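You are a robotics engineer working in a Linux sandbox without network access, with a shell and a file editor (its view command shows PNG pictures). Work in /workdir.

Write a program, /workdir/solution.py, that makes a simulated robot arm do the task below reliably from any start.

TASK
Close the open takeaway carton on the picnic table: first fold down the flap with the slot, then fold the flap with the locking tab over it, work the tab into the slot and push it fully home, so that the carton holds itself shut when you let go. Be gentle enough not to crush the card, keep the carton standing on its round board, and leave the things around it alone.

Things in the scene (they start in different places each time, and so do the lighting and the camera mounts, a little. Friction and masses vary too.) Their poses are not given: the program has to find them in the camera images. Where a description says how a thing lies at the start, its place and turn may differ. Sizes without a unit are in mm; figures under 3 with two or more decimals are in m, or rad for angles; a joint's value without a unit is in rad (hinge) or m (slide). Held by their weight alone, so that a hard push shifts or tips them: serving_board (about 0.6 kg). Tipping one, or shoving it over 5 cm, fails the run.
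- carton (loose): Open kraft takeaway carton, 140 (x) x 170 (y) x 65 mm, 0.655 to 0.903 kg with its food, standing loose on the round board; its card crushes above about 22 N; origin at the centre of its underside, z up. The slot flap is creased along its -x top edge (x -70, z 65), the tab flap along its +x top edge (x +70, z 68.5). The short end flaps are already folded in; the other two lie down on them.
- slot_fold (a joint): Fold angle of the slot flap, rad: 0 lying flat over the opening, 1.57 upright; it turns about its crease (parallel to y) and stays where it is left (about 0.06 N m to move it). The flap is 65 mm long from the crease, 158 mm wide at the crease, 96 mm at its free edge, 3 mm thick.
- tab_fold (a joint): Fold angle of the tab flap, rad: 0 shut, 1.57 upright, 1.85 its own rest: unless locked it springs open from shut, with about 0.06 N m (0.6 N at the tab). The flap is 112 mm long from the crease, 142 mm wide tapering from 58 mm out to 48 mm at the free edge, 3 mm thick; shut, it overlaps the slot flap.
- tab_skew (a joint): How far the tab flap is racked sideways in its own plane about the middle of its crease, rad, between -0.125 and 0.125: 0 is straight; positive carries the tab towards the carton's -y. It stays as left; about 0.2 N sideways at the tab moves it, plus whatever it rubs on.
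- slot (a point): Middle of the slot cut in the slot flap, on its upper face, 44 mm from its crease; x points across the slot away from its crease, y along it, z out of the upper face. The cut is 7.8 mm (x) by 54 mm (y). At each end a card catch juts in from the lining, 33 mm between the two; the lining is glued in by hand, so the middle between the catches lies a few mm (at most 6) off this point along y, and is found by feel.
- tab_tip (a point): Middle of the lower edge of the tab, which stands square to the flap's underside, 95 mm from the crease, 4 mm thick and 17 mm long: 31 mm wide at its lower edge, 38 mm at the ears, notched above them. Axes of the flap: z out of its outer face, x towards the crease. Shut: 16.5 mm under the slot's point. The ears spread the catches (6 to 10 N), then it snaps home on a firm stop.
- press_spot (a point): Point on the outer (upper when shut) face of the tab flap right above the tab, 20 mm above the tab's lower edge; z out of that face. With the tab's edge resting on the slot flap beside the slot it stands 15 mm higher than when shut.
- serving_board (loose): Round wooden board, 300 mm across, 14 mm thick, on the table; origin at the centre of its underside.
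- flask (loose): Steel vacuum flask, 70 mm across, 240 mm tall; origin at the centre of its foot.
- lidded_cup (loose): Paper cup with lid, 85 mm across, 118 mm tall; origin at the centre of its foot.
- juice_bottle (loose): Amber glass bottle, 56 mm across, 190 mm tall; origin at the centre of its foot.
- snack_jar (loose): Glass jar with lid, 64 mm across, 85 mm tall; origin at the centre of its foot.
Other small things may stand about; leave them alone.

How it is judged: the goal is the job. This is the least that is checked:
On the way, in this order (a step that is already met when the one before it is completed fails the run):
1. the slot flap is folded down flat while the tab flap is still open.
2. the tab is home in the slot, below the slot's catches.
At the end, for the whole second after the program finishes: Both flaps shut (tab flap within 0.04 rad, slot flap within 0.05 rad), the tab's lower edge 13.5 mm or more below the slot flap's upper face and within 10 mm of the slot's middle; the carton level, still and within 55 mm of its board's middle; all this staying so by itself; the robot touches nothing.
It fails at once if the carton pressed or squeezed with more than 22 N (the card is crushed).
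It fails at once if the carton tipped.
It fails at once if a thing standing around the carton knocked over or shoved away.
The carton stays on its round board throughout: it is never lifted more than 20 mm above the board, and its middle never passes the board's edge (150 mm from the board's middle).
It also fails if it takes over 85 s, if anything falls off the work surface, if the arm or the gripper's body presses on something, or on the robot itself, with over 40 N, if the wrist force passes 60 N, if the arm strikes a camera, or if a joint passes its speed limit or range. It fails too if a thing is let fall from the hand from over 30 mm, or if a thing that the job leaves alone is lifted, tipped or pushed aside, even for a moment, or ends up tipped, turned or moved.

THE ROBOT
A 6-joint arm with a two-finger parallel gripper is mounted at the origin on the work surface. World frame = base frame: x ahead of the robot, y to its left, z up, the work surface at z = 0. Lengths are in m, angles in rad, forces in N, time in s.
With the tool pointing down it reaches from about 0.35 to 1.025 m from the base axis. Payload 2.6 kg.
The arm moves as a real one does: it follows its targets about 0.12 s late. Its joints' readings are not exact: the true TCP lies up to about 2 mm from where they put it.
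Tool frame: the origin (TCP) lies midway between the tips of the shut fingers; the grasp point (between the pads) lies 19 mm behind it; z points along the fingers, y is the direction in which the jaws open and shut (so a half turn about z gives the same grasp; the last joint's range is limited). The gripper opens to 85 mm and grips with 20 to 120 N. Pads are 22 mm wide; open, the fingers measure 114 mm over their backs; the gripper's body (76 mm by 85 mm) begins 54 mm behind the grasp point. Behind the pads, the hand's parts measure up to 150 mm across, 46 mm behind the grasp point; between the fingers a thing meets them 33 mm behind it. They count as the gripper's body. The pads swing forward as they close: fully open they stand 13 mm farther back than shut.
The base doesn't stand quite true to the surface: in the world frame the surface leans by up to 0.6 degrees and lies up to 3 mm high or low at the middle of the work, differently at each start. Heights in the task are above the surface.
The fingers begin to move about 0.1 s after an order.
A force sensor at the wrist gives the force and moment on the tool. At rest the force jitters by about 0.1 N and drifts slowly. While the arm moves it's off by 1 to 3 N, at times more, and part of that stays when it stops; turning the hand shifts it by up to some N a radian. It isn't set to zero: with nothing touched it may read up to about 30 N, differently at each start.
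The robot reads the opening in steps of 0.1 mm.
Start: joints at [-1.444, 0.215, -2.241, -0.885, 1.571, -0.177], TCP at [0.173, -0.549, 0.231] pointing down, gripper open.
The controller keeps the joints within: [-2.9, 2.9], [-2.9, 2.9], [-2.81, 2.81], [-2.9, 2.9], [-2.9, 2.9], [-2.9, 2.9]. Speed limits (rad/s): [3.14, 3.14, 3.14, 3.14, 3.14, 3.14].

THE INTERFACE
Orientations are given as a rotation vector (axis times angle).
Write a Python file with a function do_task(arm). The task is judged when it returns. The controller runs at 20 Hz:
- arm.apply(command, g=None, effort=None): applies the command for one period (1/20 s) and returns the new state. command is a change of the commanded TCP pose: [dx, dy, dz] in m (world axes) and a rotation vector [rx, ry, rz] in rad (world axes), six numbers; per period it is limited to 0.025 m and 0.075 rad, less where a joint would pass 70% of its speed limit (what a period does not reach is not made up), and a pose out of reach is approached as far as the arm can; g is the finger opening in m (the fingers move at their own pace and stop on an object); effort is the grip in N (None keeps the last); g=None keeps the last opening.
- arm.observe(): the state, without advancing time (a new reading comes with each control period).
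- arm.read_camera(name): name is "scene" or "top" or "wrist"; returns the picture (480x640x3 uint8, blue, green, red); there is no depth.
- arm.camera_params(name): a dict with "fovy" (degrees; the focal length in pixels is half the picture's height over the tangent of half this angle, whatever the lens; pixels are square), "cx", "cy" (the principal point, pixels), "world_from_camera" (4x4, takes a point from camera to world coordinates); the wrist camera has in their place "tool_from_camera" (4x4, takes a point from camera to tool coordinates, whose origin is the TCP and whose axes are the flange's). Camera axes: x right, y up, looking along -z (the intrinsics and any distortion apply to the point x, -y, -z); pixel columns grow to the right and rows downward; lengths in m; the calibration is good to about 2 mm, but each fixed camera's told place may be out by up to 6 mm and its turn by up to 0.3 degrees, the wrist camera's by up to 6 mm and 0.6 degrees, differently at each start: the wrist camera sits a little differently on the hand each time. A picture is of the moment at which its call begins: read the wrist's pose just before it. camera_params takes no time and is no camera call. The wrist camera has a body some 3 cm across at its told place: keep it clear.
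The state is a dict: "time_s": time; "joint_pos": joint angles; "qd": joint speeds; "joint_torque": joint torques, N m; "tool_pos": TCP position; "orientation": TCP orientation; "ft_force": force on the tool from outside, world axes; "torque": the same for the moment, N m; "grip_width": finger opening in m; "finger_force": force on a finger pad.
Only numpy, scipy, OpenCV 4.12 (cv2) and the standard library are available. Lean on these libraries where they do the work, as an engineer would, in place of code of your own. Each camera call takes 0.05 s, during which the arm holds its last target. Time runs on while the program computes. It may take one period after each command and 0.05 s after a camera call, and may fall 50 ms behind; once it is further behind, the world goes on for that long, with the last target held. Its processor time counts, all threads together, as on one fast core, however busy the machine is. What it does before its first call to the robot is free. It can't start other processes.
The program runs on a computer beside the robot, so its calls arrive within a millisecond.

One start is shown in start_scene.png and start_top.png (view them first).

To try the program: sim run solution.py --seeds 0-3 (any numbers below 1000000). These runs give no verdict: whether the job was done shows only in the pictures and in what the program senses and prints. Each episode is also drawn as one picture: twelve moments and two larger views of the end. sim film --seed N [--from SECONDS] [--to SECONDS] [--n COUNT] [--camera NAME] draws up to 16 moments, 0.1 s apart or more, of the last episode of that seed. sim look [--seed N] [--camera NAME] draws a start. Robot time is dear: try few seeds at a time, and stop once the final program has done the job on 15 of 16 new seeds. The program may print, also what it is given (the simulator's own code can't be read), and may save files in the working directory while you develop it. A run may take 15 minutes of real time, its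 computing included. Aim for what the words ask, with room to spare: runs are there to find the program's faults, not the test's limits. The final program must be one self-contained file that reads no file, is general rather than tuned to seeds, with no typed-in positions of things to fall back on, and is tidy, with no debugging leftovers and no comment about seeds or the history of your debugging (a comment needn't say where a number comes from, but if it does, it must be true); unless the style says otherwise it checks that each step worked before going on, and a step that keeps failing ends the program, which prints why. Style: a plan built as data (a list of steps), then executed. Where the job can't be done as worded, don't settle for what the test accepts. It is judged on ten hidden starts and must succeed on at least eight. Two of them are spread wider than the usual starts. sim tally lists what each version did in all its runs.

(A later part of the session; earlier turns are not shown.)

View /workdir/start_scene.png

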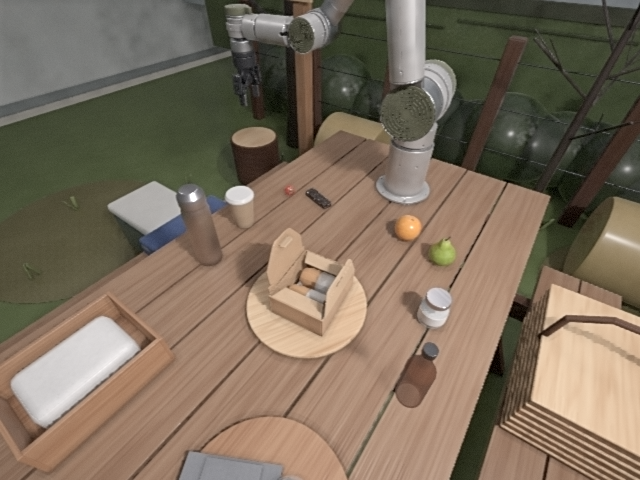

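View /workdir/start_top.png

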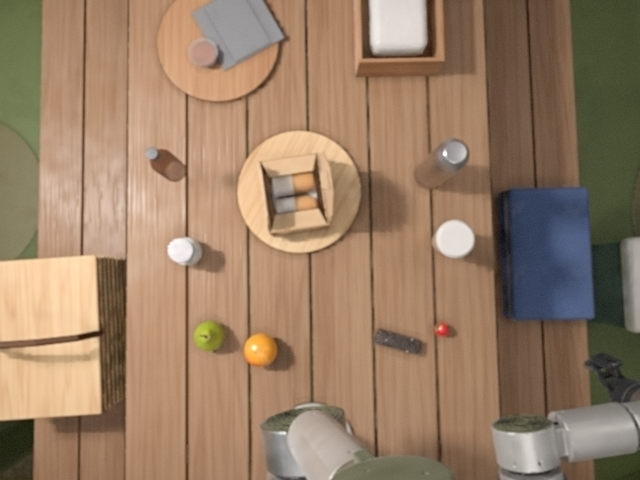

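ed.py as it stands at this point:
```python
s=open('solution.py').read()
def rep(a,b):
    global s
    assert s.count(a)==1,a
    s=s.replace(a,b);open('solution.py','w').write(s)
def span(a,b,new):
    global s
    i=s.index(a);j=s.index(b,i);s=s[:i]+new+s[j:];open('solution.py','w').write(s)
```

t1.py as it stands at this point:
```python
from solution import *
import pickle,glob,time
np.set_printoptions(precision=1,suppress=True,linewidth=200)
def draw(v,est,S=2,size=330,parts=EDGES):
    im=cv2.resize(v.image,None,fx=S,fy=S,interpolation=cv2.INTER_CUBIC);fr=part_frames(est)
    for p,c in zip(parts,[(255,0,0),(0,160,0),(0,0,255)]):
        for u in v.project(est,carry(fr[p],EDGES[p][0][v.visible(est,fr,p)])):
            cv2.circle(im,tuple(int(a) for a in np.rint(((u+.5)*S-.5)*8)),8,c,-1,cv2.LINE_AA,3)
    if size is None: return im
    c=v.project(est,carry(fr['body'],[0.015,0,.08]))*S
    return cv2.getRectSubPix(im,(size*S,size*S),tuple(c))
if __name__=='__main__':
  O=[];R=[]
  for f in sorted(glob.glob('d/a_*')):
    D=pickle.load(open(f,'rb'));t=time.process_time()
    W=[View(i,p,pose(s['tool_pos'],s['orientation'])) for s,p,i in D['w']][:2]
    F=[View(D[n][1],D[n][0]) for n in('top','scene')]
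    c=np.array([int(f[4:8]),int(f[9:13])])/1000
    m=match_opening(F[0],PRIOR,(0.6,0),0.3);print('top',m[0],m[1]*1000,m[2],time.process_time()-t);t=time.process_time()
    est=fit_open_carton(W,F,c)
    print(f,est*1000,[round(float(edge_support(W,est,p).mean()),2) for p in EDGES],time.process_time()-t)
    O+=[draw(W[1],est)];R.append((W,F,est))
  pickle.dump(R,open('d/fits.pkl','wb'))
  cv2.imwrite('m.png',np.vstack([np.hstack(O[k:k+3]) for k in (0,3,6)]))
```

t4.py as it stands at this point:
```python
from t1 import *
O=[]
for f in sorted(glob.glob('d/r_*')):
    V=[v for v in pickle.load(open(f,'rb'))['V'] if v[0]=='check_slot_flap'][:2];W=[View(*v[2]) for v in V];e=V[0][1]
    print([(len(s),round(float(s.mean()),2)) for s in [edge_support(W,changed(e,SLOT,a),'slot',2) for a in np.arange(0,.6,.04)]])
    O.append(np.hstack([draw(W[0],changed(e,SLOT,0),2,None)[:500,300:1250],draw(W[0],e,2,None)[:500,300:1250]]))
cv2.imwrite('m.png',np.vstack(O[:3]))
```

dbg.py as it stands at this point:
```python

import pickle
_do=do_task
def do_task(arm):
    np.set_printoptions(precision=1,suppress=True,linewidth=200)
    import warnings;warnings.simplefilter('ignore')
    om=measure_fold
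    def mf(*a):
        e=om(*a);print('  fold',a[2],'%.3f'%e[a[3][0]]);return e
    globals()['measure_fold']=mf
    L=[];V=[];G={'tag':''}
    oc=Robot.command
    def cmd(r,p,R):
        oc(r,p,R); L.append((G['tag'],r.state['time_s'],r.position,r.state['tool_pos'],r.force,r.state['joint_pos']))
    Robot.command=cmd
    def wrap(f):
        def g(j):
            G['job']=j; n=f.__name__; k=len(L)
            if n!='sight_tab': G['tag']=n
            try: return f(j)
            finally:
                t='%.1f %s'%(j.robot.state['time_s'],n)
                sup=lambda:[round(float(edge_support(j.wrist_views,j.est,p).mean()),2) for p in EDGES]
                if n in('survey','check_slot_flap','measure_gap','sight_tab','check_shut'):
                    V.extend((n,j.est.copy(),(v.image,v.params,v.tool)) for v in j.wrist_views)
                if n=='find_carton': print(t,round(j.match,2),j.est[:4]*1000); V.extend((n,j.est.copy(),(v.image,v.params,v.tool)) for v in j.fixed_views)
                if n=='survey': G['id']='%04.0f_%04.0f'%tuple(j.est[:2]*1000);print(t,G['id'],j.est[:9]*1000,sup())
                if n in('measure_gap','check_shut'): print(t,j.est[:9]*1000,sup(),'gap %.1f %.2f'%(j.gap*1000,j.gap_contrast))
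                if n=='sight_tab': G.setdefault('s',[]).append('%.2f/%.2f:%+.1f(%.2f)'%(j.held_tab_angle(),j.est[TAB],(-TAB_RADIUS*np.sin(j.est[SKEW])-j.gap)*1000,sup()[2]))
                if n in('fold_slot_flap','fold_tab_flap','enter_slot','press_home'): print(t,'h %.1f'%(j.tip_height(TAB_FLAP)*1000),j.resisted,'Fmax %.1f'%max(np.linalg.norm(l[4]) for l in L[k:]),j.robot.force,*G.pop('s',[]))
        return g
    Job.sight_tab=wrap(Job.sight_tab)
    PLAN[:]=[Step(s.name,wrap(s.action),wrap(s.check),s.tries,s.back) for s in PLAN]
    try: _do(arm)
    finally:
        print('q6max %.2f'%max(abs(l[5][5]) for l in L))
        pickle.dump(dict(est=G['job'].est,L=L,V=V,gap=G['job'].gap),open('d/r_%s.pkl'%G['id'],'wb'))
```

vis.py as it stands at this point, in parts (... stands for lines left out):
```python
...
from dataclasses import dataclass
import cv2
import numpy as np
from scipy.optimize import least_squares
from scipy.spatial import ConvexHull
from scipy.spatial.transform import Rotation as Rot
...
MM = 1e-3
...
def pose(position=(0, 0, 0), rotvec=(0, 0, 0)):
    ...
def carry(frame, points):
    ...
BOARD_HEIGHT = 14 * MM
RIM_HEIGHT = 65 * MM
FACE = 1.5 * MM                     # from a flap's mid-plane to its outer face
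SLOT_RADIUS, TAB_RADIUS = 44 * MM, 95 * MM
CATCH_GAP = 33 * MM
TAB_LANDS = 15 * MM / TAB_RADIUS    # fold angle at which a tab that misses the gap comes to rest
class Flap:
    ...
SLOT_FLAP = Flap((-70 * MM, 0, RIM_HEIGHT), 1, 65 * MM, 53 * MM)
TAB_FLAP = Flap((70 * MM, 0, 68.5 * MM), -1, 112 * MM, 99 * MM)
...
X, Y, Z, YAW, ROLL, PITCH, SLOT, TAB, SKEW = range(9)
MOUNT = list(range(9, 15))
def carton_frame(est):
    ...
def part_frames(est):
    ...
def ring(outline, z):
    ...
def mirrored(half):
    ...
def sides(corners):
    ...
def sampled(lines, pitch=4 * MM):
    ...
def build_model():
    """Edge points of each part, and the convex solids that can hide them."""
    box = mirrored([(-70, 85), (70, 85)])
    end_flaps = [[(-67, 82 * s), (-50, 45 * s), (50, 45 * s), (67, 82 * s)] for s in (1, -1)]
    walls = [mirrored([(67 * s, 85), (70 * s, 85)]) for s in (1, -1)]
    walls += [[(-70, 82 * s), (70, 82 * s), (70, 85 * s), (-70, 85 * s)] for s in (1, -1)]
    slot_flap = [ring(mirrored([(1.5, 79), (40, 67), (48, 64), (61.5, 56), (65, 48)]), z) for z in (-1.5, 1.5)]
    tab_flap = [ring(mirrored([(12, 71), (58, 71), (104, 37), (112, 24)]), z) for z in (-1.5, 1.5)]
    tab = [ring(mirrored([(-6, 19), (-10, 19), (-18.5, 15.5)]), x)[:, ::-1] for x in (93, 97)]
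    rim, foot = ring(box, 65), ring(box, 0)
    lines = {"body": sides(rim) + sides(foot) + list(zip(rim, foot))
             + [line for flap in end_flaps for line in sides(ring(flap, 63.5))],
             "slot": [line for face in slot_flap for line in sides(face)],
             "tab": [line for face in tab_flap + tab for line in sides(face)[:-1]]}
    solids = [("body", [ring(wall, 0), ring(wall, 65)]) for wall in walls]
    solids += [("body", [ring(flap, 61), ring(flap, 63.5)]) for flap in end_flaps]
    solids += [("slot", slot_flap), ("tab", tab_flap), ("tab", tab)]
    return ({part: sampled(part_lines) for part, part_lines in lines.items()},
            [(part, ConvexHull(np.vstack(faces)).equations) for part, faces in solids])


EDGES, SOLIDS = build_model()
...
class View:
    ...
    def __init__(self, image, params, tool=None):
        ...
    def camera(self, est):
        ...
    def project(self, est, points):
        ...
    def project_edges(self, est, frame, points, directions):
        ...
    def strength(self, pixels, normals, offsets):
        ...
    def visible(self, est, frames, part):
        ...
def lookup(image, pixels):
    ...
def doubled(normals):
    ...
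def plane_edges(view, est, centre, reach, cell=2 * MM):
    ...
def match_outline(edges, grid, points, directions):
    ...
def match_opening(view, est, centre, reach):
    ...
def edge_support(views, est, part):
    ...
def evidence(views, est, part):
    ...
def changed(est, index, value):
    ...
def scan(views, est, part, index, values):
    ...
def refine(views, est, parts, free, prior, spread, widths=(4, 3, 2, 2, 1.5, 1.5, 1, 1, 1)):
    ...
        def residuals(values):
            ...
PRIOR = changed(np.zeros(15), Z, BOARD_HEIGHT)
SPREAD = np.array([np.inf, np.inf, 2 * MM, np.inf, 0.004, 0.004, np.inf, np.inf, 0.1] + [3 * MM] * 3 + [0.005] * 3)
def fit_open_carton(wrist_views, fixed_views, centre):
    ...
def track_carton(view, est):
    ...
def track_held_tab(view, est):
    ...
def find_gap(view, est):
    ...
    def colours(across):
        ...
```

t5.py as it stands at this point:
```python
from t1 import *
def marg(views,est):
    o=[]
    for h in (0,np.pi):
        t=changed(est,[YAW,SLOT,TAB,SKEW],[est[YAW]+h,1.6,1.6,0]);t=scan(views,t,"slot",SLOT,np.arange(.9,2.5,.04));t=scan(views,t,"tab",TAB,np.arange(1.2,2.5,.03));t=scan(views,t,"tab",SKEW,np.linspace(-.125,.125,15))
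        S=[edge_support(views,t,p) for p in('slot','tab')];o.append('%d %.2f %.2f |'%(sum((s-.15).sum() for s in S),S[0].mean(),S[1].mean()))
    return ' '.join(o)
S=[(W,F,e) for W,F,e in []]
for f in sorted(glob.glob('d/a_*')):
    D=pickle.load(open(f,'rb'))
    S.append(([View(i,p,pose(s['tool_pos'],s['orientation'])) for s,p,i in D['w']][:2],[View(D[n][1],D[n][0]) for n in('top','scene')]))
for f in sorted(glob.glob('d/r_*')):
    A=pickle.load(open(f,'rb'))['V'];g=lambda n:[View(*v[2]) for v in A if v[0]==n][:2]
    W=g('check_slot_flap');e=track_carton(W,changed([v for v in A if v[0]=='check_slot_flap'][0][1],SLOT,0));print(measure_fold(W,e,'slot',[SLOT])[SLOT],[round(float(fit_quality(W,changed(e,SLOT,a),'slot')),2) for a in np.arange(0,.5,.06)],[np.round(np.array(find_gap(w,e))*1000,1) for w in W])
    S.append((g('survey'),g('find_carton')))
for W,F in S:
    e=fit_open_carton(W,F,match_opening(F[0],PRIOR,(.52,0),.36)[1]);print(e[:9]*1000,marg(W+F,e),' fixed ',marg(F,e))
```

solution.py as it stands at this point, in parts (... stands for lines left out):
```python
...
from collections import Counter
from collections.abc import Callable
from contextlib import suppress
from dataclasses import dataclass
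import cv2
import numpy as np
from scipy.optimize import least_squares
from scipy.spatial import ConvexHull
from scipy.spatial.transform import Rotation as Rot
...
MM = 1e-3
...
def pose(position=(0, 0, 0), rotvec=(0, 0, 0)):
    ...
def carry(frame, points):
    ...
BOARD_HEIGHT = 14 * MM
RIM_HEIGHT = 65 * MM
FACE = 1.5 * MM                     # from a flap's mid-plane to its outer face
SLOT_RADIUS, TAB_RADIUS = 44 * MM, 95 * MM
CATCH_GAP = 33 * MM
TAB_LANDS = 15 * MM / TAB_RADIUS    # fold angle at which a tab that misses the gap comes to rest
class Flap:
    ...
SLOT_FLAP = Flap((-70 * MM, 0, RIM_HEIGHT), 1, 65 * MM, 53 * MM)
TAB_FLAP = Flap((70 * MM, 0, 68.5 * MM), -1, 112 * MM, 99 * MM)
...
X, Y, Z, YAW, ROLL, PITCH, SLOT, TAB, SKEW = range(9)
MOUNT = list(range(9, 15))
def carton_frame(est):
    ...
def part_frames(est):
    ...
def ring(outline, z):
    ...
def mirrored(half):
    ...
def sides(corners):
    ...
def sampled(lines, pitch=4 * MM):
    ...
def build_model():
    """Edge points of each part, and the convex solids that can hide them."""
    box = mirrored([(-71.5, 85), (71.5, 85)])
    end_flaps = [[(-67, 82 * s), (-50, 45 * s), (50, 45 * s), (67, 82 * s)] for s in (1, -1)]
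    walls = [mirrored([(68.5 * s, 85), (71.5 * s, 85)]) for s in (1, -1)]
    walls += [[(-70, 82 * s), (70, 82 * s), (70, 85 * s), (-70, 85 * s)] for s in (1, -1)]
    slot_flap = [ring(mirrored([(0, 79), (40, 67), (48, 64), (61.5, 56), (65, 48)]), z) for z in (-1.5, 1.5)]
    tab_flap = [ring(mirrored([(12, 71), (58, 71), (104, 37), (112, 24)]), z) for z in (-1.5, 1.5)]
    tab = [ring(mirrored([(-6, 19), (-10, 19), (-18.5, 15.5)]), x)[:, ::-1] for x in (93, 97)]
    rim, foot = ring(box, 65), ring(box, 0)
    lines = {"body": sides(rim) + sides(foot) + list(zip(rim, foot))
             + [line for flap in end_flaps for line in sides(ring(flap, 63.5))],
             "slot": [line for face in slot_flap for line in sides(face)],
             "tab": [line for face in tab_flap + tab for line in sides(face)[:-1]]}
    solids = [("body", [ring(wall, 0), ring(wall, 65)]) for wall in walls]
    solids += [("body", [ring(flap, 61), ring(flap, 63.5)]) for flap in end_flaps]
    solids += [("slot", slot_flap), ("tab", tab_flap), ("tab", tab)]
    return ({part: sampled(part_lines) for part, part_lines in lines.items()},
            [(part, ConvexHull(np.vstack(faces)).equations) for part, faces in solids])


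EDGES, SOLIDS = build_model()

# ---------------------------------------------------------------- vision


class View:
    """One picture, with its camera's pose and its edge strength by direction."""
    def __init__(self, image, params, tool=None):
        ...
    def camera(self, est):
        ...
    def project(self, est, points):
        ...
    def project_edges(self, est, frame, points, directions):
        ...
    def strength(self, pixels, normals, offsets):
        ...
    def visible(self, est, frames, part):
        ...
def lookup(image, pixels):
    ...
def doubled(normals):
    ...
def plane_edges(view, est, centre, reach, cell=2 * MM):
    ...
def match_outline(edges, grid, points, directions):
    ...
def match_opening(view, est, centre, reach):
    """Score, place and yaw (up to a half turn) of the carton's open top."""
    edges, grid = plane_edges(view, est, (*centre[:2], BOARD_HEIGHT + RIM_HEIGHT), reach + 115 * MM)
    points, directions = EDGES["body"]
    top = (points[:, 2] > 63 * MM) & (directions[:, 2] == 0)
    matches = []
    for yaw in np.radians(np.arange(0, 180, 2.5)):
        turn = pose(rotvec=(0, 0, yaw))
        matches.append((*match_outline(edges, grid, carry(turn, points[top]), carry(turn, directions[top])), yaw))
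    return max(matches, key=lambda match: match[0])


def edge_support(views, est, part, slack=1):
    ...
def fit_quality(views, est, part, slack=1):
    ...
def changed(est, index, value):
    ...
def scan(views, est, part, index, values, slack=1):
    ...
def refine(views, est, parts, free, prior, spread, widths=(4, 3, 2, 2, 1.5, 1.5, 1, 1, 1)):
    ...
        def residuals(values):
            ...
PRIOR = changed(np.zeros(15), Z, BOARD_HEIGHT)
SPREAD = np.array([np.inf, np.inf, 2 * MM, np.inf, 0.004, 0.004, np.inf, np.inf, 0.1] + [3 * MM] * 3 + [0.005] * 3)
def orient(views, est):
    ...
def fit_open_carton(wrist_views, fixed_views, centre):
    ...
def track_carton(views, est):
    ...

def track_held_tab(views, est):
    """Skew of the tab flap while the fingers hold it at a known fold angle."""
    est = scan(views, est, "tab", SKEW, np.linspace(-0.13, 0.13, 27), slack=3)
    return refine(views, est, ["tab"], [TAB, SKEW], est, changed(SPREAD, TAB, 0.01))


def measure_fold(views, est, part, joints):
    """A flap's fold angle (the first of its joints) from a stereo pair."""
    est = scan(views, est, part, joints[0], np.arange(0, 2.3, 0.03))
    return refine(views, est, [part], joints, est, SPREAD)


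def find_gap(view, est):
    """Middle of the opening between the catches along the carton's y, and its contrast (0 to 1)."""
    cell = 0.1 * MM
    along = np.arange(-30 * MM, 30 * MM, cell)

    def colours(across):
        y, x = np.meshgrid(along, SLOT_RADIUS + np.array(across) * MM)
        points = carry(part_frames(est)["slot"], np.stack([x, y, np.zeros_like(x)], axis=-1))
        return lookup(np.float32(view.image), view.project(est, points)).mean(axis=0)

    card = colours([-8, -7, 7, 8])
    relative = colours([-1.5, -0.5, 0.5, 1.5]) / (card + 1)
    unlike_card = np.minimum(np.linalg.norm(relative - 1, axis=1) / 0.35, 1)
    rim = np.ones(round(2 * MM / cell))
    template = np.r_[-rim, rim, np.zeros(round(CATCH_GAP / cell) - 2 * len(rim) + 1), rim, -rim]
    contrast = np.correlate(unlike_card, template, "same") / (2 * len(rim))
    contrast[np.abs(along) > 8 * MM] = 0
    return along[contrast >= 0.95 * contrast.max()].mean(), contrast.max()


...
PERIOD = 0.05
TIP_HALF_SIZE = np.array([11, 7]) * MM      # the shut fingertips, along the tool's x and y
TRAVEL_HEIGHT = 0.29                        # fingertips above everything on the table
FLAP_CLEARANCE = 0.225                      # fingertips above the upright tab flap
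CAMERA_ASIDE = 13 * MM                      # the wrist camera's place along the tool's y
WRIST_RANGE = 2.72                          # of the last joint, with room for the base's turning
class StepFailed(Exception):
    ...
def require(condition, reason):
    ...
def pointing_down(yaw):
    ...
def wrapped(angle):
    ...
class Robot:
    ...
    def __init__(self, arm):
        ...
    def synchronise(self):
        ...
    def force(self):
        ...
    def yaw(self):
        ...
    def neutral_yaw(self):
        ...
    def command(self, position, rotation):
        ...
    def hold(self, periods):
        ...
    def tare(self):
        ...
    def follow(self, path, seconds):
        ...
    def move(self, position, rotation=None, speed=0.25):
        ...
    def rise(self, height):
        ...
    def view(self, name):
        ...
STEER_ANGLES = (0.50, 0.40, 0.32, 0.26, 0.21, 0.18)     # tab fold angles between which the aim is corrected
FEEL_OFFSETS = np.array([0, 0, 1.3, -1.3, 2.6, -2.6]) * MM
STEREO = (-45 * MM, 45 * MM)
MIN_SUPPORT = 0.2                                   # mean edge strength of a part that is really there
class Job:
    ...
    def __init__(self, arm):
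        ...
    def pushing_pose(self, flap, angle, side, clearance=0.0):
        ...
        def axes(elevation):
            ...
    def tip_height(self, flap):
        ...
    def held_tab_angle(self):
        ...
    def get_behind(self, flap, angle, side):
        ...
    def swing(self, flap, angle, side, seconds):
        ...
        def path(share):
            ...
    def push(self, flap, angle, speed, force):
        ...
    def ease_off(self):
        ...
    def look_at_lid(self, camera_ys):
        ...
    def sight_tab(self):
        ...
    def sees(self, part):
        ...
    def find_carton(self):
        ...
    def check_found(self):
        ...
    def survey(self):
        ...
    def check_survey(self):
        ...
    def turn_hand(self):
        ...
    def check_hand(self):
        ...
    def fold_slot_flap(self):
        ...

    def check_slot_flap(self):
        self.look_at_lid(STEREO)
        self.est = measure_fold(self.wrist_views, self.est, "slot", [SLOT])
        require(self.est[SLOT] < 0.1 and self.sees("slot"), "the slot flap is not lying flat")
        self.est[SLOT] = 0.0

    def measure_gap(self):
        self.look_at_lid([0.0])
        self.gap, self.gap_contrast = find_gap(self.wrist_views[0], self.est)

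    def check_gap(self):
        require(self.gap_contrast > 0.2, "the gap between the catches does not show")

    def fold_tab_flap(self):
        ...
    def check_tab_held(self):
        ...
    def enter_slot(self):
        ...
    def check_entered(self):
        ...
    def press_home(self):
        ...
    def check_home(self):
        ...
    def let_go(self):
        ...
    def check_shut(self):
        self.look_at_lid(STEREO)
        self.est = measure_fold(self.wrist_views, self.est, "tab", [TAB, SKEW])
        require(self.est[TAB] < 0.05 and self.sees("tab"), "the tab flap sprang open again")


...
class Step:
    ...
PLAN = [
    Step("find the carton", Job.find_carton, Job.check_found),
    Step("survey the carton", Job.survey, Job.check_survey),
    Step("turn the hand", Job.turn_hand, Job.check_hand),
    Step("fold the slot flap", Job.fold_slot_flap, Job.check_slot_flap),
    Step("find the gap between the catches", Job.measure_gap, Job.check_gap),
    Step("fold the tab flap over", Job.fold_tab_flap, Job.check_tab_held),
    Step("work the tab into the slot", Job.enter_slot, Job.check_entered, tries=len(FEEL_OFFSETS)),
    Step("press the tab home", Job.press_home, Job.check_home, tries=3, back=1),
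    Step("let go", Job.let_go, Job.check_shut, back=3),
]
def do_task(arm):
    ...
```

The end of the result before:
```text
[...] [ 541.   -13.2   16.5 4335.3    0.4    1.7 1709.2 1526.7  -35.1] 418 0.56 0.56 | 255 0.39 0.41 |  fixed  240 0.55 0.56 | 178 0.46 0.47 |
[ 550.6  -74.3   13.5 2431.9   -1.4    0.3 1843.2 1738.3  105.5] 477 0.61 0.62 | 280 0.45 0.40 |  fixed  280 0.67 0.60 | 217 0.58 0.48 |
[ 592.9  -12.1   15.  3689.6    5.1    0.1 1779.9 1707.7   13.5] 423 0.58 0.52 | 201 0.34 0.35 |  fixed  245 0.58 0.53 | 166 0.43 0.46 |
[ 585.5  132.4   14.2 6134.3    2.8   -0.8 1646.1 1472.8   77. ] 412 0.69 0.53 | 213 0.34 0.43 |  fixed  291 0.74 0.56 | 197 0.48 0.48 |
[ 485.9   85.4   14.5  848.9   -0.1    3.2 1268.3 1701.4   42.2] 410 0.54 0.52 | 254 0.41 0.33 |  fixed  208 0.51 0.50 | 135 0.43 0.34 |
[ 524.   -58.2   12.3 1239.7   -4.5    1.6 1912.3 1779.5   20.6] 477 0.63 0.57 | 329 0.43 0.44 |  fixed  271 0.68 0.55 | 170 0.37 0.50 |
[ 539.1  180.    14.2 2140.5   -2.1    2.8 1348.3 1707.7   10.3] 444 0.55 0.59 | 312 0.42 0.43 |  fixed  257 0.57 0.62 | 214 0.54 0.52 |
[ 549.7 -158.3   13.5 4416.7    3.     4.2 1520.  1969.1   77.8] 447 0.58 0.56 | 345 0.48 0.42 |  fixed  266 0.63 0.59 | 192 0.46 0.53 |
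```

```bash
cd /workdir; python3 - <<'E'
from ed import *
span('''        self.look_at_lid(STEREO)
        self.est = measure_fold(self.wrist_views, self.est, "slot"''',"\n    def measure_gap",'''        """The fingers stopped at the rim's height; make sure that they took the flap with them."""
        self.look_at_lid([0.0])
        self.est = scan(self.wrist_views, self.est, "slot", SLOT, np.r_[0, np.arange(0.8, 2.3, 0.03)])
        require(self.est[SLOT] == 0 and self.sees("slot"), "the slot flap is still standing")
''')
span("def measure_fold","def find_gap",'''def track_free_tab(views, est):
    """Fold angle of the tab flap, from a stereo pair."""
    est = scan(views, est, "tab", TAB, np.arange(0, 2.3, 0.03))
    return refine(views, est, ["tab"], [TAB, SKEW], est, SPREAD)


''')
rep('measure_fold(self.wrist_views, self.est, "tab", [TAB, SKEW])','track_free_tab(self.wrist_views, self.est)')
d=open('dbg.py').read()
i=d.index("    om=measure");j=d.index("    L=[];V=[]");open('dbg.py','w').write(d[:i]+d[j:])
E
rm d/r_*; cat solution.py dbg.py > x.py; sim run x.py --seeds 8-11
```

```text
seed 8: ran (47.57 s, 2.67 s of it while the program computed)
  peaks (forces smoothed over 0.04 s; joint_speed as a share of its limit): {'wrist_N': 9.46, 'joint_speed': 0.46}
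  printed:
    0.0 find_carton 0.28 [ 540.5  176.    14.  2138. ]
    8.7 survey 0539_0180 [ 539.2  180.    14.2 2140.5   -2.1    2.8 1348.1 1707.7   10.3] [0.53, 0.57, 0.63]
    19.5 fold_slot_flap h -2.5 True Fmax 8.6 [ 0.4  0.4 -0.3]
    21.4 measure_gap [ 539.   181.8   15.  2146.6   -2.1    2.8    0.  1707.7   10.3] [0.54, 0.57, 0.0] gap 3.5 0.59
    27.9 fold_tab_flap h 48.0 False Fmax 2.1 [0.2 0.1 1.1]
    36.2 enter_slot h 13.7 False Fmax 1.8 [0.  0.1 1. ] 0.50/0.52:-3.7(0.59) 0.50/0.52:-3.7(0.60) 0.40/0.41:-0.1(0.58) 0.32/0.33:-0.1(0.65) 0.26/0.26:+0.2(0.67) 0.21/0.20:+0.2(0.67)
    42.9 press_home h -1.4 True Fmax 10.3 [-4.4 -0.5  8.9]
    46.0 check_shut [ 538.8  182.2   15.4 2141.2   -2.1    2.8    0.   -63.5  -46.7] [0.49, 0.42, 0.31] gap 3.5 0.59
    The carton is shut and holds by itself.
    q6max 1.25
seed 9: ran (47.26 s, 2.66 s of it while the program computed)
  peaks (forces smoothed over 0.04 s; joint_speed as a share of its limit): {'wrist_N': 10.41, 'joint_speed': 0.44}
  printed:
    0.0 find_carton 0.29 [493.8  88.3  14.  829. ]
    8.4 survey 0486_0085 [ 485.9   85.4   14.5  849.    -0.1    3.2 1268.3 1701.4   42.2] [0.52, 0.58, 0.61]
    19.5 fold_slot_flap h -1.2 True Fmax 8.4 [ 0.2 -0.3 -0.1]
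    21.5 measure_gap [ 488.1   87.7   13.7  851.6   -0.1    3.2    0.  1701.4   42.2] [0.53, 0.58, 0.41] gap 3.0 0.65
    28.0 fold_tab_flap h 47.9 False Fmax 2.3 [-0.1 -0.2  1. ]
    36.3 enter_slot h 13.8 False Fmax 3.5 [ 0.3 -0.6  1.7] 0.50/0.49:-5.2(0.52) 0.50/0.49:-5.2(0.52) 0.40/0.41:+0.4(0.59) 0.32/0.32:-1.3(0.59) 0.26/0.25:-0.3(0.56) 0.21/0.20:+0.1(0.55)
    42.7 press_home h -0.9 True Fmax 10.6 [-4.6  1.1  9.5]
    45.7 check_shut [488.4  88.2  14.2 849.2  -0.1   3.2   0.  -35.9 -11.4] [0.44, 0.59, 0.41] gap 3.0 0.65
    The carton is shut and holds by itself.
    q6max 2.36
seed 10: ran (45.48 s, 2.68 s of it while the program computed)
  peaks (forces smoothed over 0.04 s; joint_speed as a share of its limit): {'wrist_N': 9.36, 'joint_speed': 0.46}
  printed:
    0.0 find_carton 0.39 [ 549.4 -158.4   14.  4407. ]
    7.7 survey 0549_-158 [ 549.4 -157.8   13.6 4416.2    1.6    3.5 1502.2 1964.4   79.3] [0.6, 0.52, 0.62]
    17.9 fold_slot_flap h -2.6 True Fmax 8.6 [ 0.5 -0.4 -0.6]
    19.9 measure_gap [ 549.6 -159.9   15.  4417.1    1.6    3.5    0.  1964.4   79.3] [0.56, 0.69, nan] gap 4.1 0.67
    26.5 fold_tab_flap h 47.5 False Fmax 2.6 [-0.3  0.3  0.8]
    34.8 enter_slot h 13.3 False Fmax 1.7 [-0.6  0.3  1.5] 0.49/0.50:-3.6(0.63) 0.49/0.50:-3.5(0.63) 0.39/0.40:-0.2(0.61) 0.32/0.33:+0.1(0.61) 0.26/0.26:-0.6(0.56) 0.20/0.20:-0.9(0.52)
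    40.8 press_home h -1.1 True Fmax 10.2 [-5.   0.7  8.8]
    43.9 check_shut [ 549.3 -160.5   15.8 4414.3    1.6    3.5    0.   -20.3  -54.9] [0.53, 0.63, 0.31] gap 4.1 0.67
    The carton is shut and holds by itself.
    q6max 1.89
seed 11: ran (48.08 s, 2.83 s of it while the program computed)
  peaks (forces smoothed over 0.04 s; joint_speed as a share of its limit): {'wrist_N': 10.13, 'joint_speed': 0.45}
  printed:
    0.0 find_carton 0.39 [ 517.9  -57.6   14.  1221.7]
    8.1 survey 0524_-059 [ 523.7  -58.6   12.4 1239.    -3.6    1.3 1901.7 1784.    22.5] [0.57, 0.6, 0.65]
    19.2 fold_slot_flap h -1.7 True Fmax 7.9 [-0.2  0.2  0.5]
    21.1 measure_gap [ 524.9  -56.9   13.2 1243.7   -3.6    1.3    0.  1784.    22.5] [0.5, 0.55, 0.0] gap 4.6 0.66
    27.7 fold_tab_flap h 48.0 False Fmax 2.0 [ 0.1 -0.4  1.1]
    36.0 enter_slot h 13.7 False Fmax 1.5 [-0.1 -0.7  1.2] 0.50/0.51:-4.7(0.56) 0.49/0.51:-4.4(0.56) 0.40/0.42:-0.2(0.56) 0.32/0.33:-0.3(0.63) 0.26/0.27:-0.2(0.64) 0.21/0.22:-0.0(0.65)
    43.4 press_home h -2.3 True Fmax 10.4 [-5.  -1.6  8.9]
    46.5 check_shut [ 525.   -56.9   14.3 1238.    -3.6    1.3    0.   -39.9  -42.2] [0.44, 0.6, 0.45] gap 4.6 0.66
    The carton is shut and holds by itself.
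    q6max 1.74
seed 8 drawn, picture: /workdir/pics/film_24_8.png
seed 9 drawn, picture: /workdir/pics/film_24_9.png
seed 10 drawn, picture: /workdir/pics/film_24_10.png
seed 11 drawn, picture: /workdir/pics/film_24_11.png
4 run
```

```bash
cd /workdir; cat > t4.py <<'E'
from t1 import *
O=[]
for f in sorted(glob.glob('d/r_*')):
    A=pickle.load(open(f,'rb'))['V'];V=[v for v in A if v[0]=='sight_tab'][-1:]+[v for v in A if v[0]=='check_shut'][:2]
    O.append(np.hstack([cv2.resize(draw(View(*v[2]),v[1],2,None)[c],(660,460),interpolation=cv2.INTER_AREA) for v,c in zip(V,(np.s_[150:850,60:1100],np.s_[80:730,350:1280],np.s_[80:730,0:930]))]))
cv2.imwrite('m.png',np.vstack(O))
E
python3 t4.py
```

View /workdir/m.png

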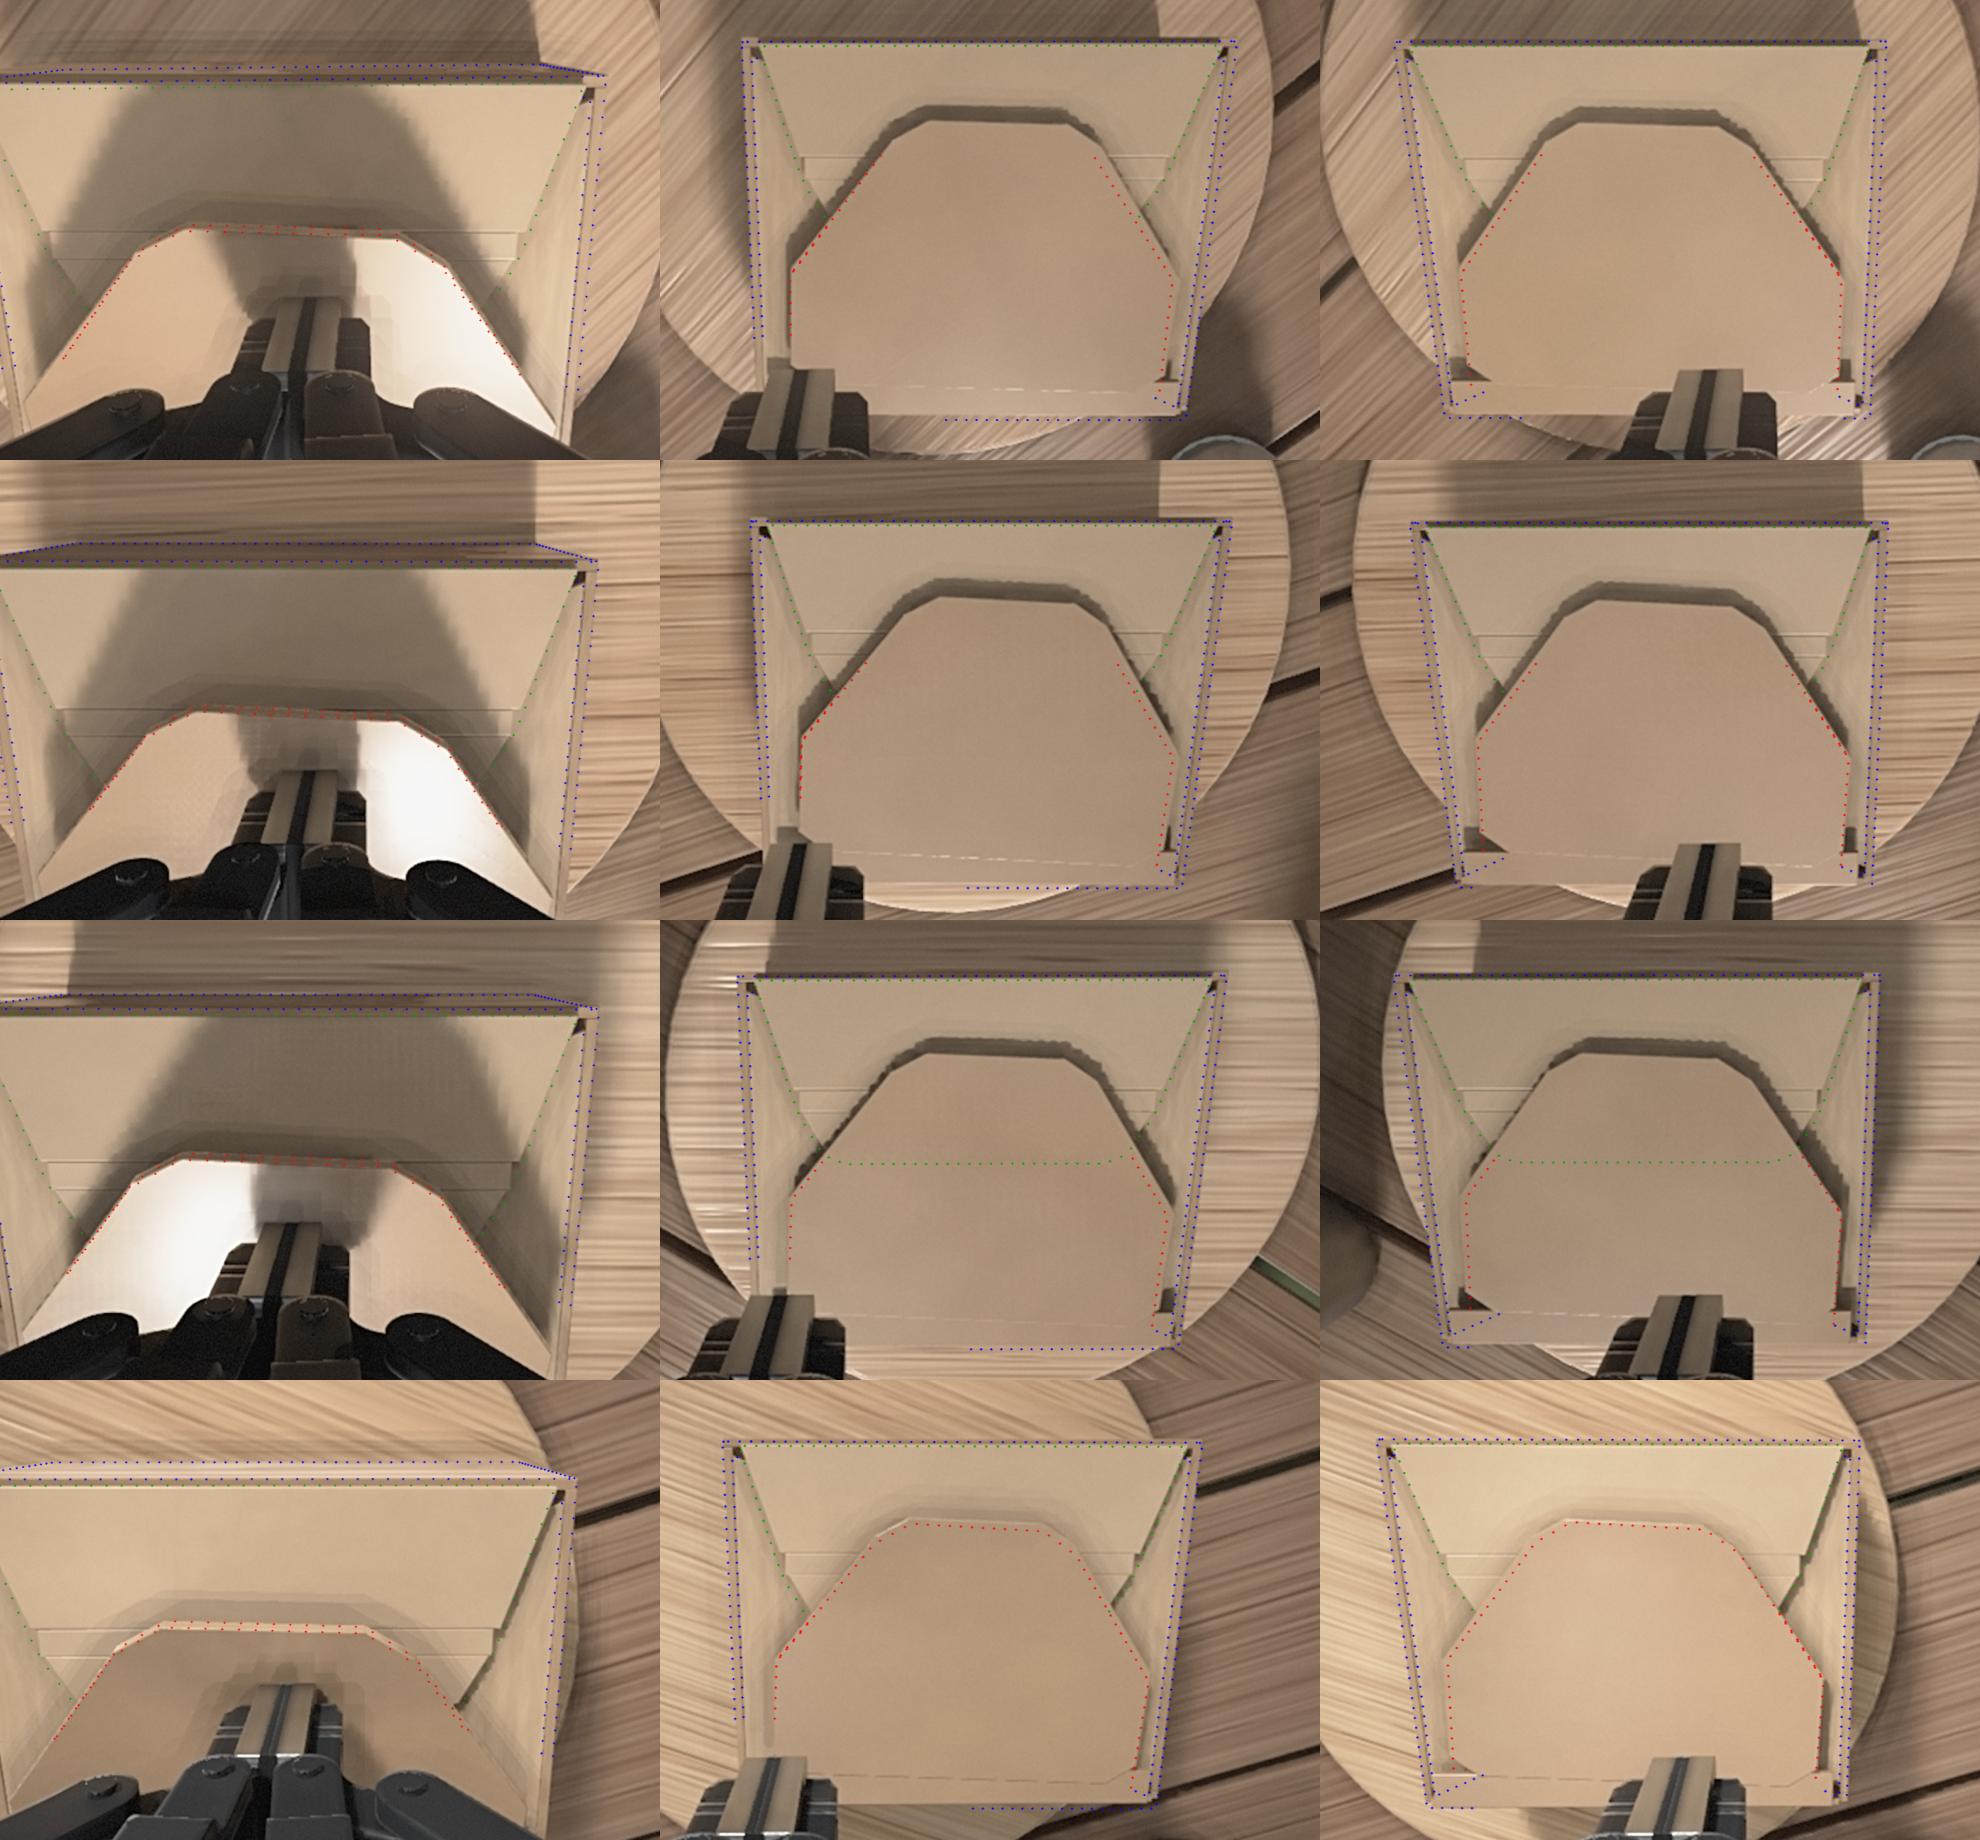

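```bash
cd /workdir; cat > t6.py <<'E'
from t1 import *
O=[]
for f in sorted(glob.glob('d/r_*'))[1::2]:
    A=pickle.load(open(f,'rb'))['V'];R=[]
    for n in('measure_gap','check_shut'):
        _,e,v=[v for v in A if v[0]==n][-1];v=View(*v)
        a,b=np.meshgrid(np.arange(-95,95,.2),np.arange(-80,80,.2))
        im=cv2.remap(v.image,v.project(e,carry(carton_frame(e),np.stack([b,a,a*0+65],-1)*MM)).astype('f4'),None,cv2.INTER_CUBIC)
        im=cv2.convertScaleAbs(im,alpha=1.0)
        im[::50,::6]=(255,0,0);im[::6,25::50]=(255,0,0);R.append(im)
    O.append(np.hstack(R));print(e*1000)
cv2.imwrite('m.png',np.vstack(O))
E
python3 t6.py
```

View /workdir/m.png

```text
[ 525.   -56.9   14.3 1238.    -3.6    1.3    0.   -39.9  -42.2   -1.6    4.5    5.3   -0.1    2.5    0.5]
[ 549.3 -160.5   15.8 4414.3    1.6    3.5    0.   -20.3  -54.9    6.7    4.     4.2   -2.5    1.5    1.1]
```

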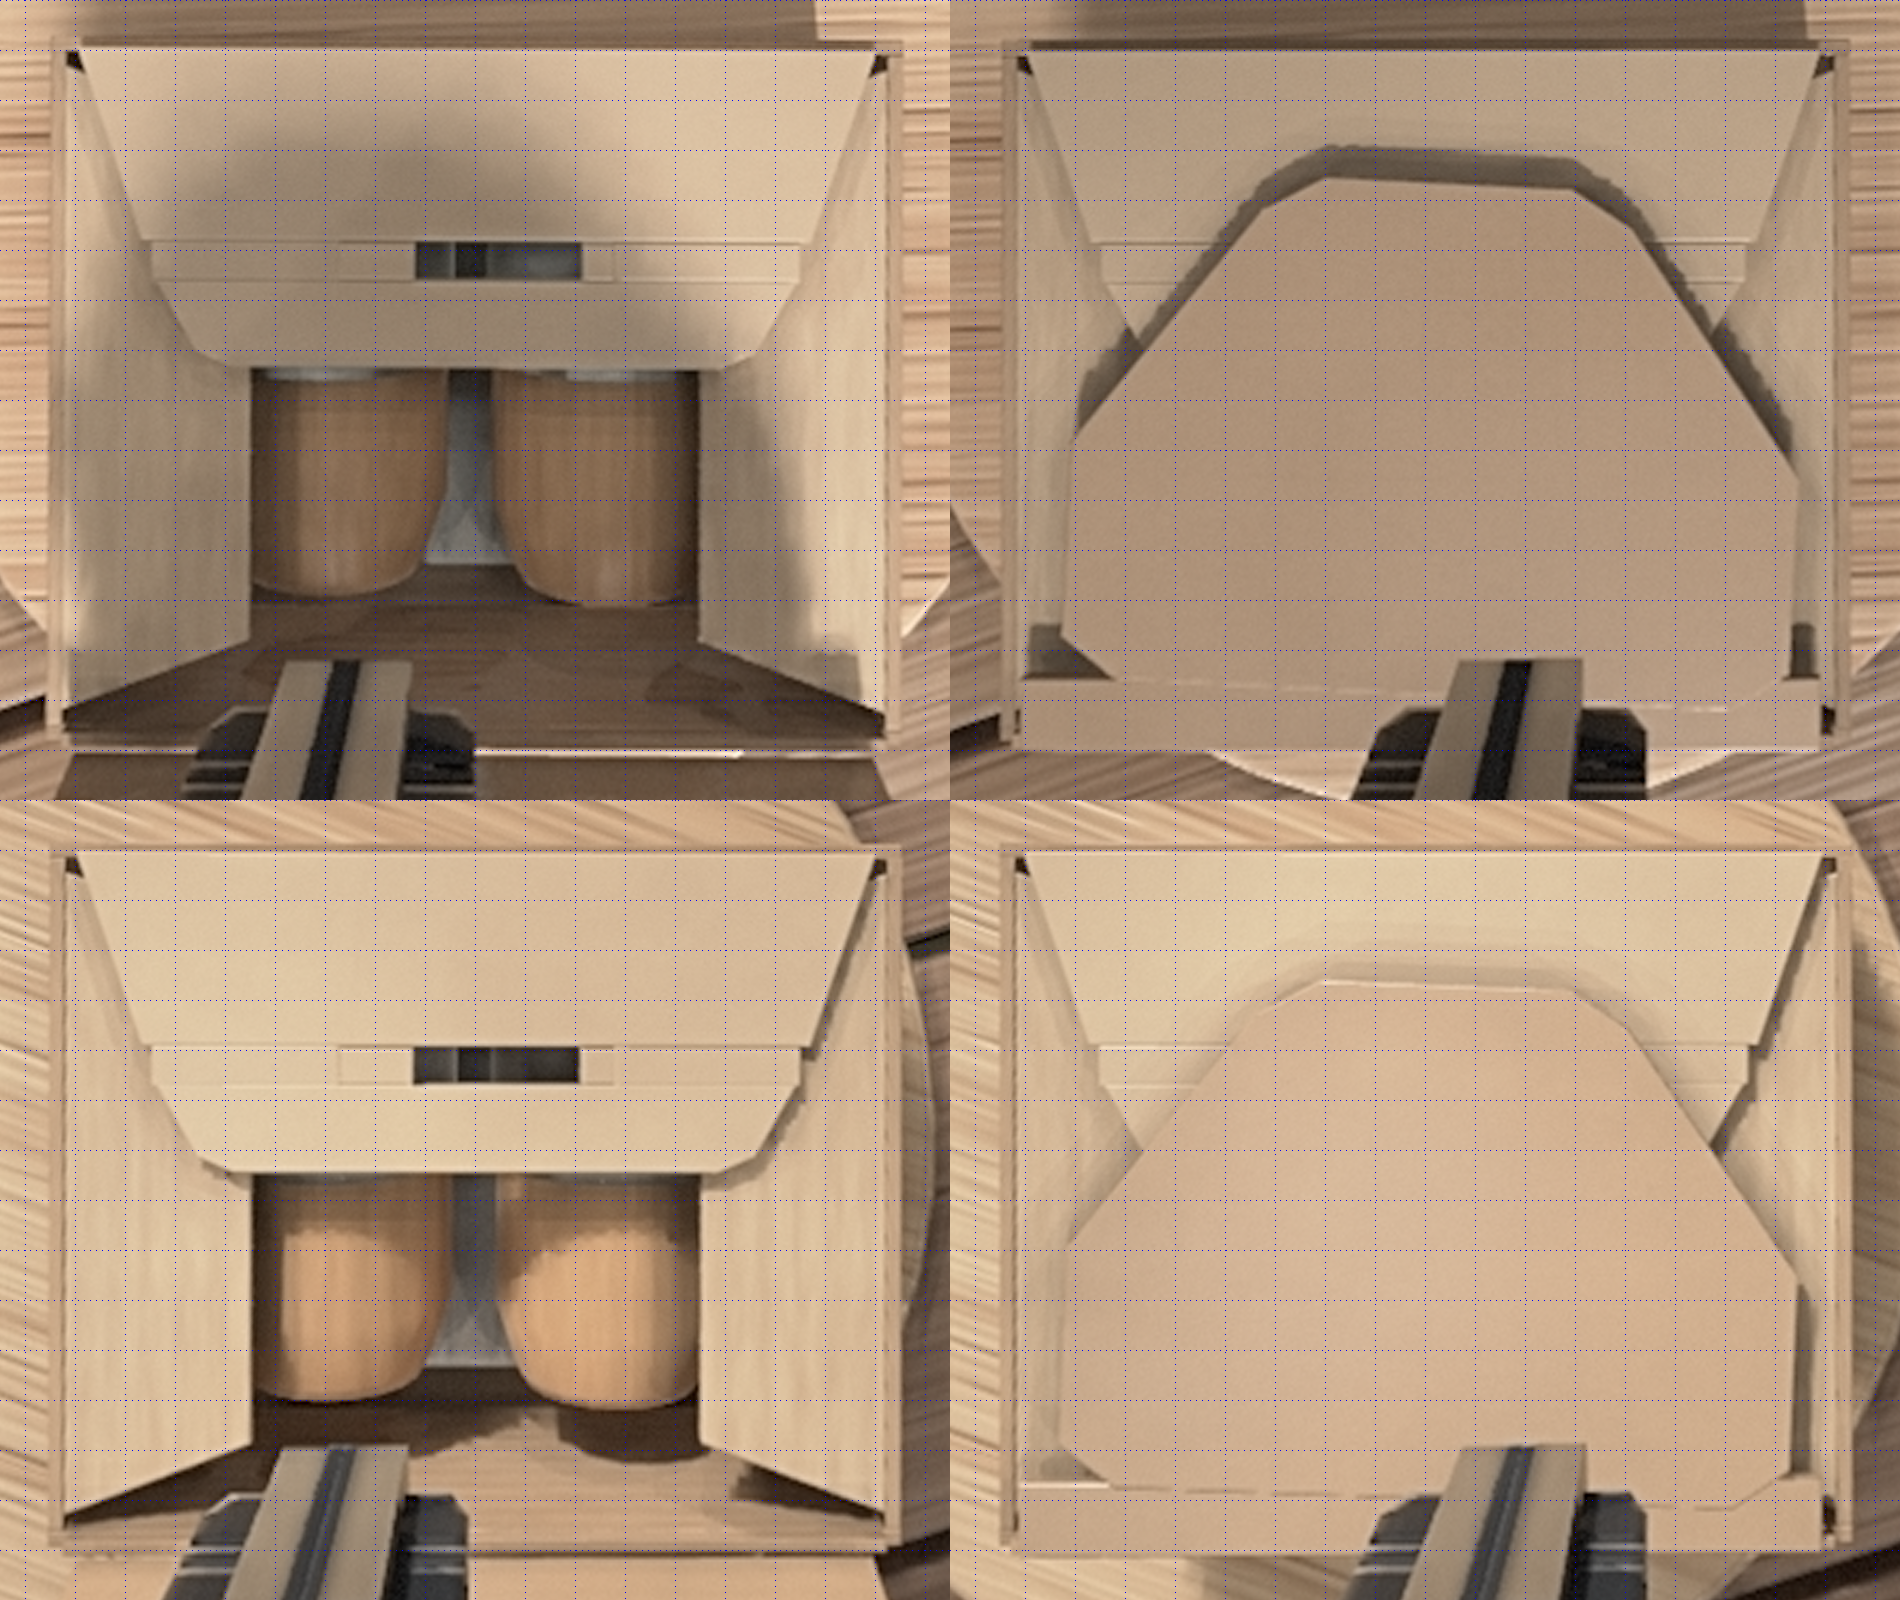

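```bash
cd /workdir; python3 - <<'E'
from ed import *
rep("box = mirrored([(-71.5, 85), (71.5, 85)])","box = mirrored([(-70, 85), (70, 85)])")
rep("[(68.5 * s, 85), (71.5 * s, 85)]","[(67 * s, 85), (70 * s, 85)]")
rep("(0, 79)","(1.5, 79)")
rep("(12, 71)","(20, 71)")
span('    lines = {"body"','             "slot": [line','''    end_flap_lines = [line for flap in end_flaps for line in sides(ring(flap, 63.5))]
    # The rim along the two creases lies too near the flaps' own edges to be told from them.
    lines = {"body": sides(rim)[::2] + sides(foot) + list(zip(rim, foot)) + end_flap_lines,
''')
rep('"""Edge points of each part, and the convex solids that can hide them."""','"""Edge points of the open top and of each part, and the solids that can hide them (drawn in mm)."""')
rep("    return ({part: sampled","    return (sampled(sides(rim) + end_flap_lines),\n            {part: sampled")
rep("EDGES, SOLIDS = ","OPENING, EDGES, SOLIDS = ")
span('    points, directions = EDGES["body"]',"    matches = []\n    for yaw","")
rep("carry(turn, points[top]), carry(turn, directions[top])","*(carry(turn, a) for a in OPENING)")
E
cat > t7.py <<'E'
from t1 import *
for f in sorted(glob.glob('d/r_*')):
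    A=pickle.load(open(f,'rb'))['V'];g=lambda n:[View(*v[2]) for v in A if v[0]==n];ge=lambda n:[v[1] for v in A if v[0]==n]
    F=g('find_carton');m=match_opening(F[0],PRIOR,(.52,0),.36);e=fit_open_carton(g('survey'),F,m[1]);print(f,'%.2f'%m[0],e*1000)
    rise=ge('check_slot_flap')[0][Z]-e[Z];e[Z]+=rise;e[MOUNT[:3]]-=rise*g('survey')[0].params['tool_from_camera'][2,:3];e[SLOT]=0
    e=track_carton(g('check_slot_flap'),e);e=track_carton(g('measure_gap'),e);gap=find_gap(g('measure_gap')[0],e)[0];print('  ',e[:4]*1000,'gap %.1f'%(gap*1000),end=' ')
    for v,o in zip(g('sight_tab'),ge('sight_tab')):
        e=track_held_tab([v],track_carton([v],changed(e,TAB,o[TAB])));print('%.1f'%((-.095*e[SKEW]-gap)*1000),end=' ')
    W=g('check_shut')[:2];e=track_free_tab(W,track_carton(W,changed(e,TAB,0)));print(e[:4]*1000,'tab %.3f y %.1f q %.2f'%(e[TAB],-95*e[SKEW],fit_quality(W,e,'tab')),[round(float(fit_quality(W,changed(e,TAB,a),'tab')),2) for a in np.arange(0,.5,.06)])
E
python3 t7.py; sed -i '/measure_fold/d' t5.py; python3 t5.py
```

```text
d/r_0486_0085.pkl 0.29 [ 485.9   85.9   14.6  849.8    0.9    3.4 1272.7 1698.9   45.1   -2.     1.5   -1.    -6.4   -0.9   -0.5]
   [487.1  86.7  13.7 848.2] gap 2.9 -5.2 -5.3 0.7 -0.1 1.2 1.5 [487.1  86.8  13.9 848.4] tab 0.019 y 2.2 q 0.66 [0.65, 0.62, 0.41, 0.24, 0.18, 0.15, 0.16, 0.14, 0.12]
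d/r_0524_-059.pkl 0.41 [ 523.7  -58.7   12.5 1238.    -1.8   -0.  1894.6 1786.5   22.3   -1.6    4.3    4.7    0.6    2.6    0.5]
   [ 524.4  -58.5   13.5 1240.6] gap 4.5 -3.8 -3.8 0.2 0.4 0.5 0.6 [ 524.5  -58.5   14.4 1238.4] tab 0.018 y 4.8 q 0.68 [0.67, 0.64, 0.42, 0.28, 0.21, 0.17, 0.19, 0.19, 0.17]
d/r_0539_0180.pkl 0.28 [ 539.1  179.8   14.3 2141.2   -2.2    2.9 1345.3 1708.1   14.     0.4    3.4    0.2   -4.4   -4.6   -1.1]
   [ 540.   180.4   15.2 2144.4] gap 3.4 -3.5 -3.5 0.2 0.3 0.7 0.9 [ 539.9  180.4   15.3 2142.8] tab 0.017 y 3.6 q 0.67 [0.66, 0.64, 0.41, 0.24, 0.19, 0.17, 0.16, 0.15, 0.14]
d/r_0549_-158.pkl 0.40 [ 549.4 -158.2   13.4 4414.2   -0.4    4.2 1495.4 1961.4   84.2    4.8    2.6    2.     3.    -3.4   -0.3]
   [ 549.3 -159.4   15.1 4415.5] gap 4.0 -3.6 -3.6 0.1 0.6 0.9 0.2 [ 549.3 -159.2   15.5 4413.9] tab 0.037 y 3.8 q 0.45 [0.46, 0.44, 0.34, 0.19, 0.13, 0.13, 0.13, 0.13, 0.11]
[ 486.2   86.5   14.6  849.2    2.5    4.2 1280.9 1691.6   42.7] 343 0.50 0.49 | 188 0.39 0.29 |  fixed  209 0.51 0.51 | 134 0.42 0.34 |
[ 524.6  -57.6   12.5 1237.3   -2.9    0.2 1916.5 1772.3   12.1] 459 0.63 0.58 | 261 0.41 0.41 |  fixed  268 0.68 0.56 | 165 0.37 0.50 |
[ 549.6 -157.8   13.3 4413.    -3.9    1.6 1539.5 1962.8   78.7] 439 0.61 0.56 | 306 0.47 0.41 |  fixed  260 0.62 0.60 | 195 0.47 0.52 |
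[ 485.6   -3.3   13.1 5739.9   10.2    6.7 1287.7 1977.1   63.5] 455 0.56 0.62 | 252 0.44 0.35 |  fixed  246 0.56 0.63 | 165 0.52 0.37 |
[ 540.3  179.2   14.2 2141.7    0.9    2.5 1322.5 1722.     5.9] 431 0.56 0.61 | 273 0.44 0.41 |  fixed  252 0.56 0.64 | 207 0.54 0.51 |
[ 541.   -13.6   16.4 4335.4   -4.2    3.5 1709.1 1531.9  -33.9] 422 0.57 0.57 | 252 0.39 0.41 |  fixed  238 0.55 0.56 | 175 0.46 0.47 |
[ 550.3  -73.9   13.5 2432.3    0.1    1.5 1847.6 1734.6  104.8] 482 0.63 0.63 | 285 0.47 0.40 |  fixed  275 0.67 0.60 | 211 0.57 0.47 |
[ 592.7  -12.1   14.9 3689.8    4.8    1.6 1780.8 1709.5   13.3] 427 0.59 0.54 | 204 0.35 0.36 |  fixed  245 0.59 0.54 | 166 0.43 0.47 |
[ 585.5  132.4   14.2 6134.     2.3   -1.9 1644.2 1476.3   78.6] 413 0.69 0.54 | 211 0.35 0.42 |  fixed  289 0.74 0.56 | 189 0.48 0.47 |
[ 485.9   85.9   14.6  849.8    0.9    3.4 1272.7 1698.9   45.1] 406 0.54 0.51 | 254 0.41 0.33 |  fixed  207 0.51 0.51 | 135 0.43 0.34 |
[ 523.7  -58.7   12.5 1238.    -1.8   -0.  1894.6 1786.5   22.3] 472 0.65 0.55 | 324 0.43 0.45 |  fixed  272 0.69 0.56 | 169 0.38 0.50 |
[ 539.1  179.8   14.3 2141.2   -2.2    2.9 1345.3 1708.1   14. ] 444 0.55 0.61 | 291 0.43 0.43 |  fixed  254 0.57 0.63 | 209 0.54 0.52 |
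[ 549.4 -158.2   13.4 4414.2   -0.4    4.2 1495.4 1961.4   84.2] 458 0.58 0.60 | 339 0.49 0.40 |  fixed  263 0.63 0.60 | 202 0.47 0.54 |
```

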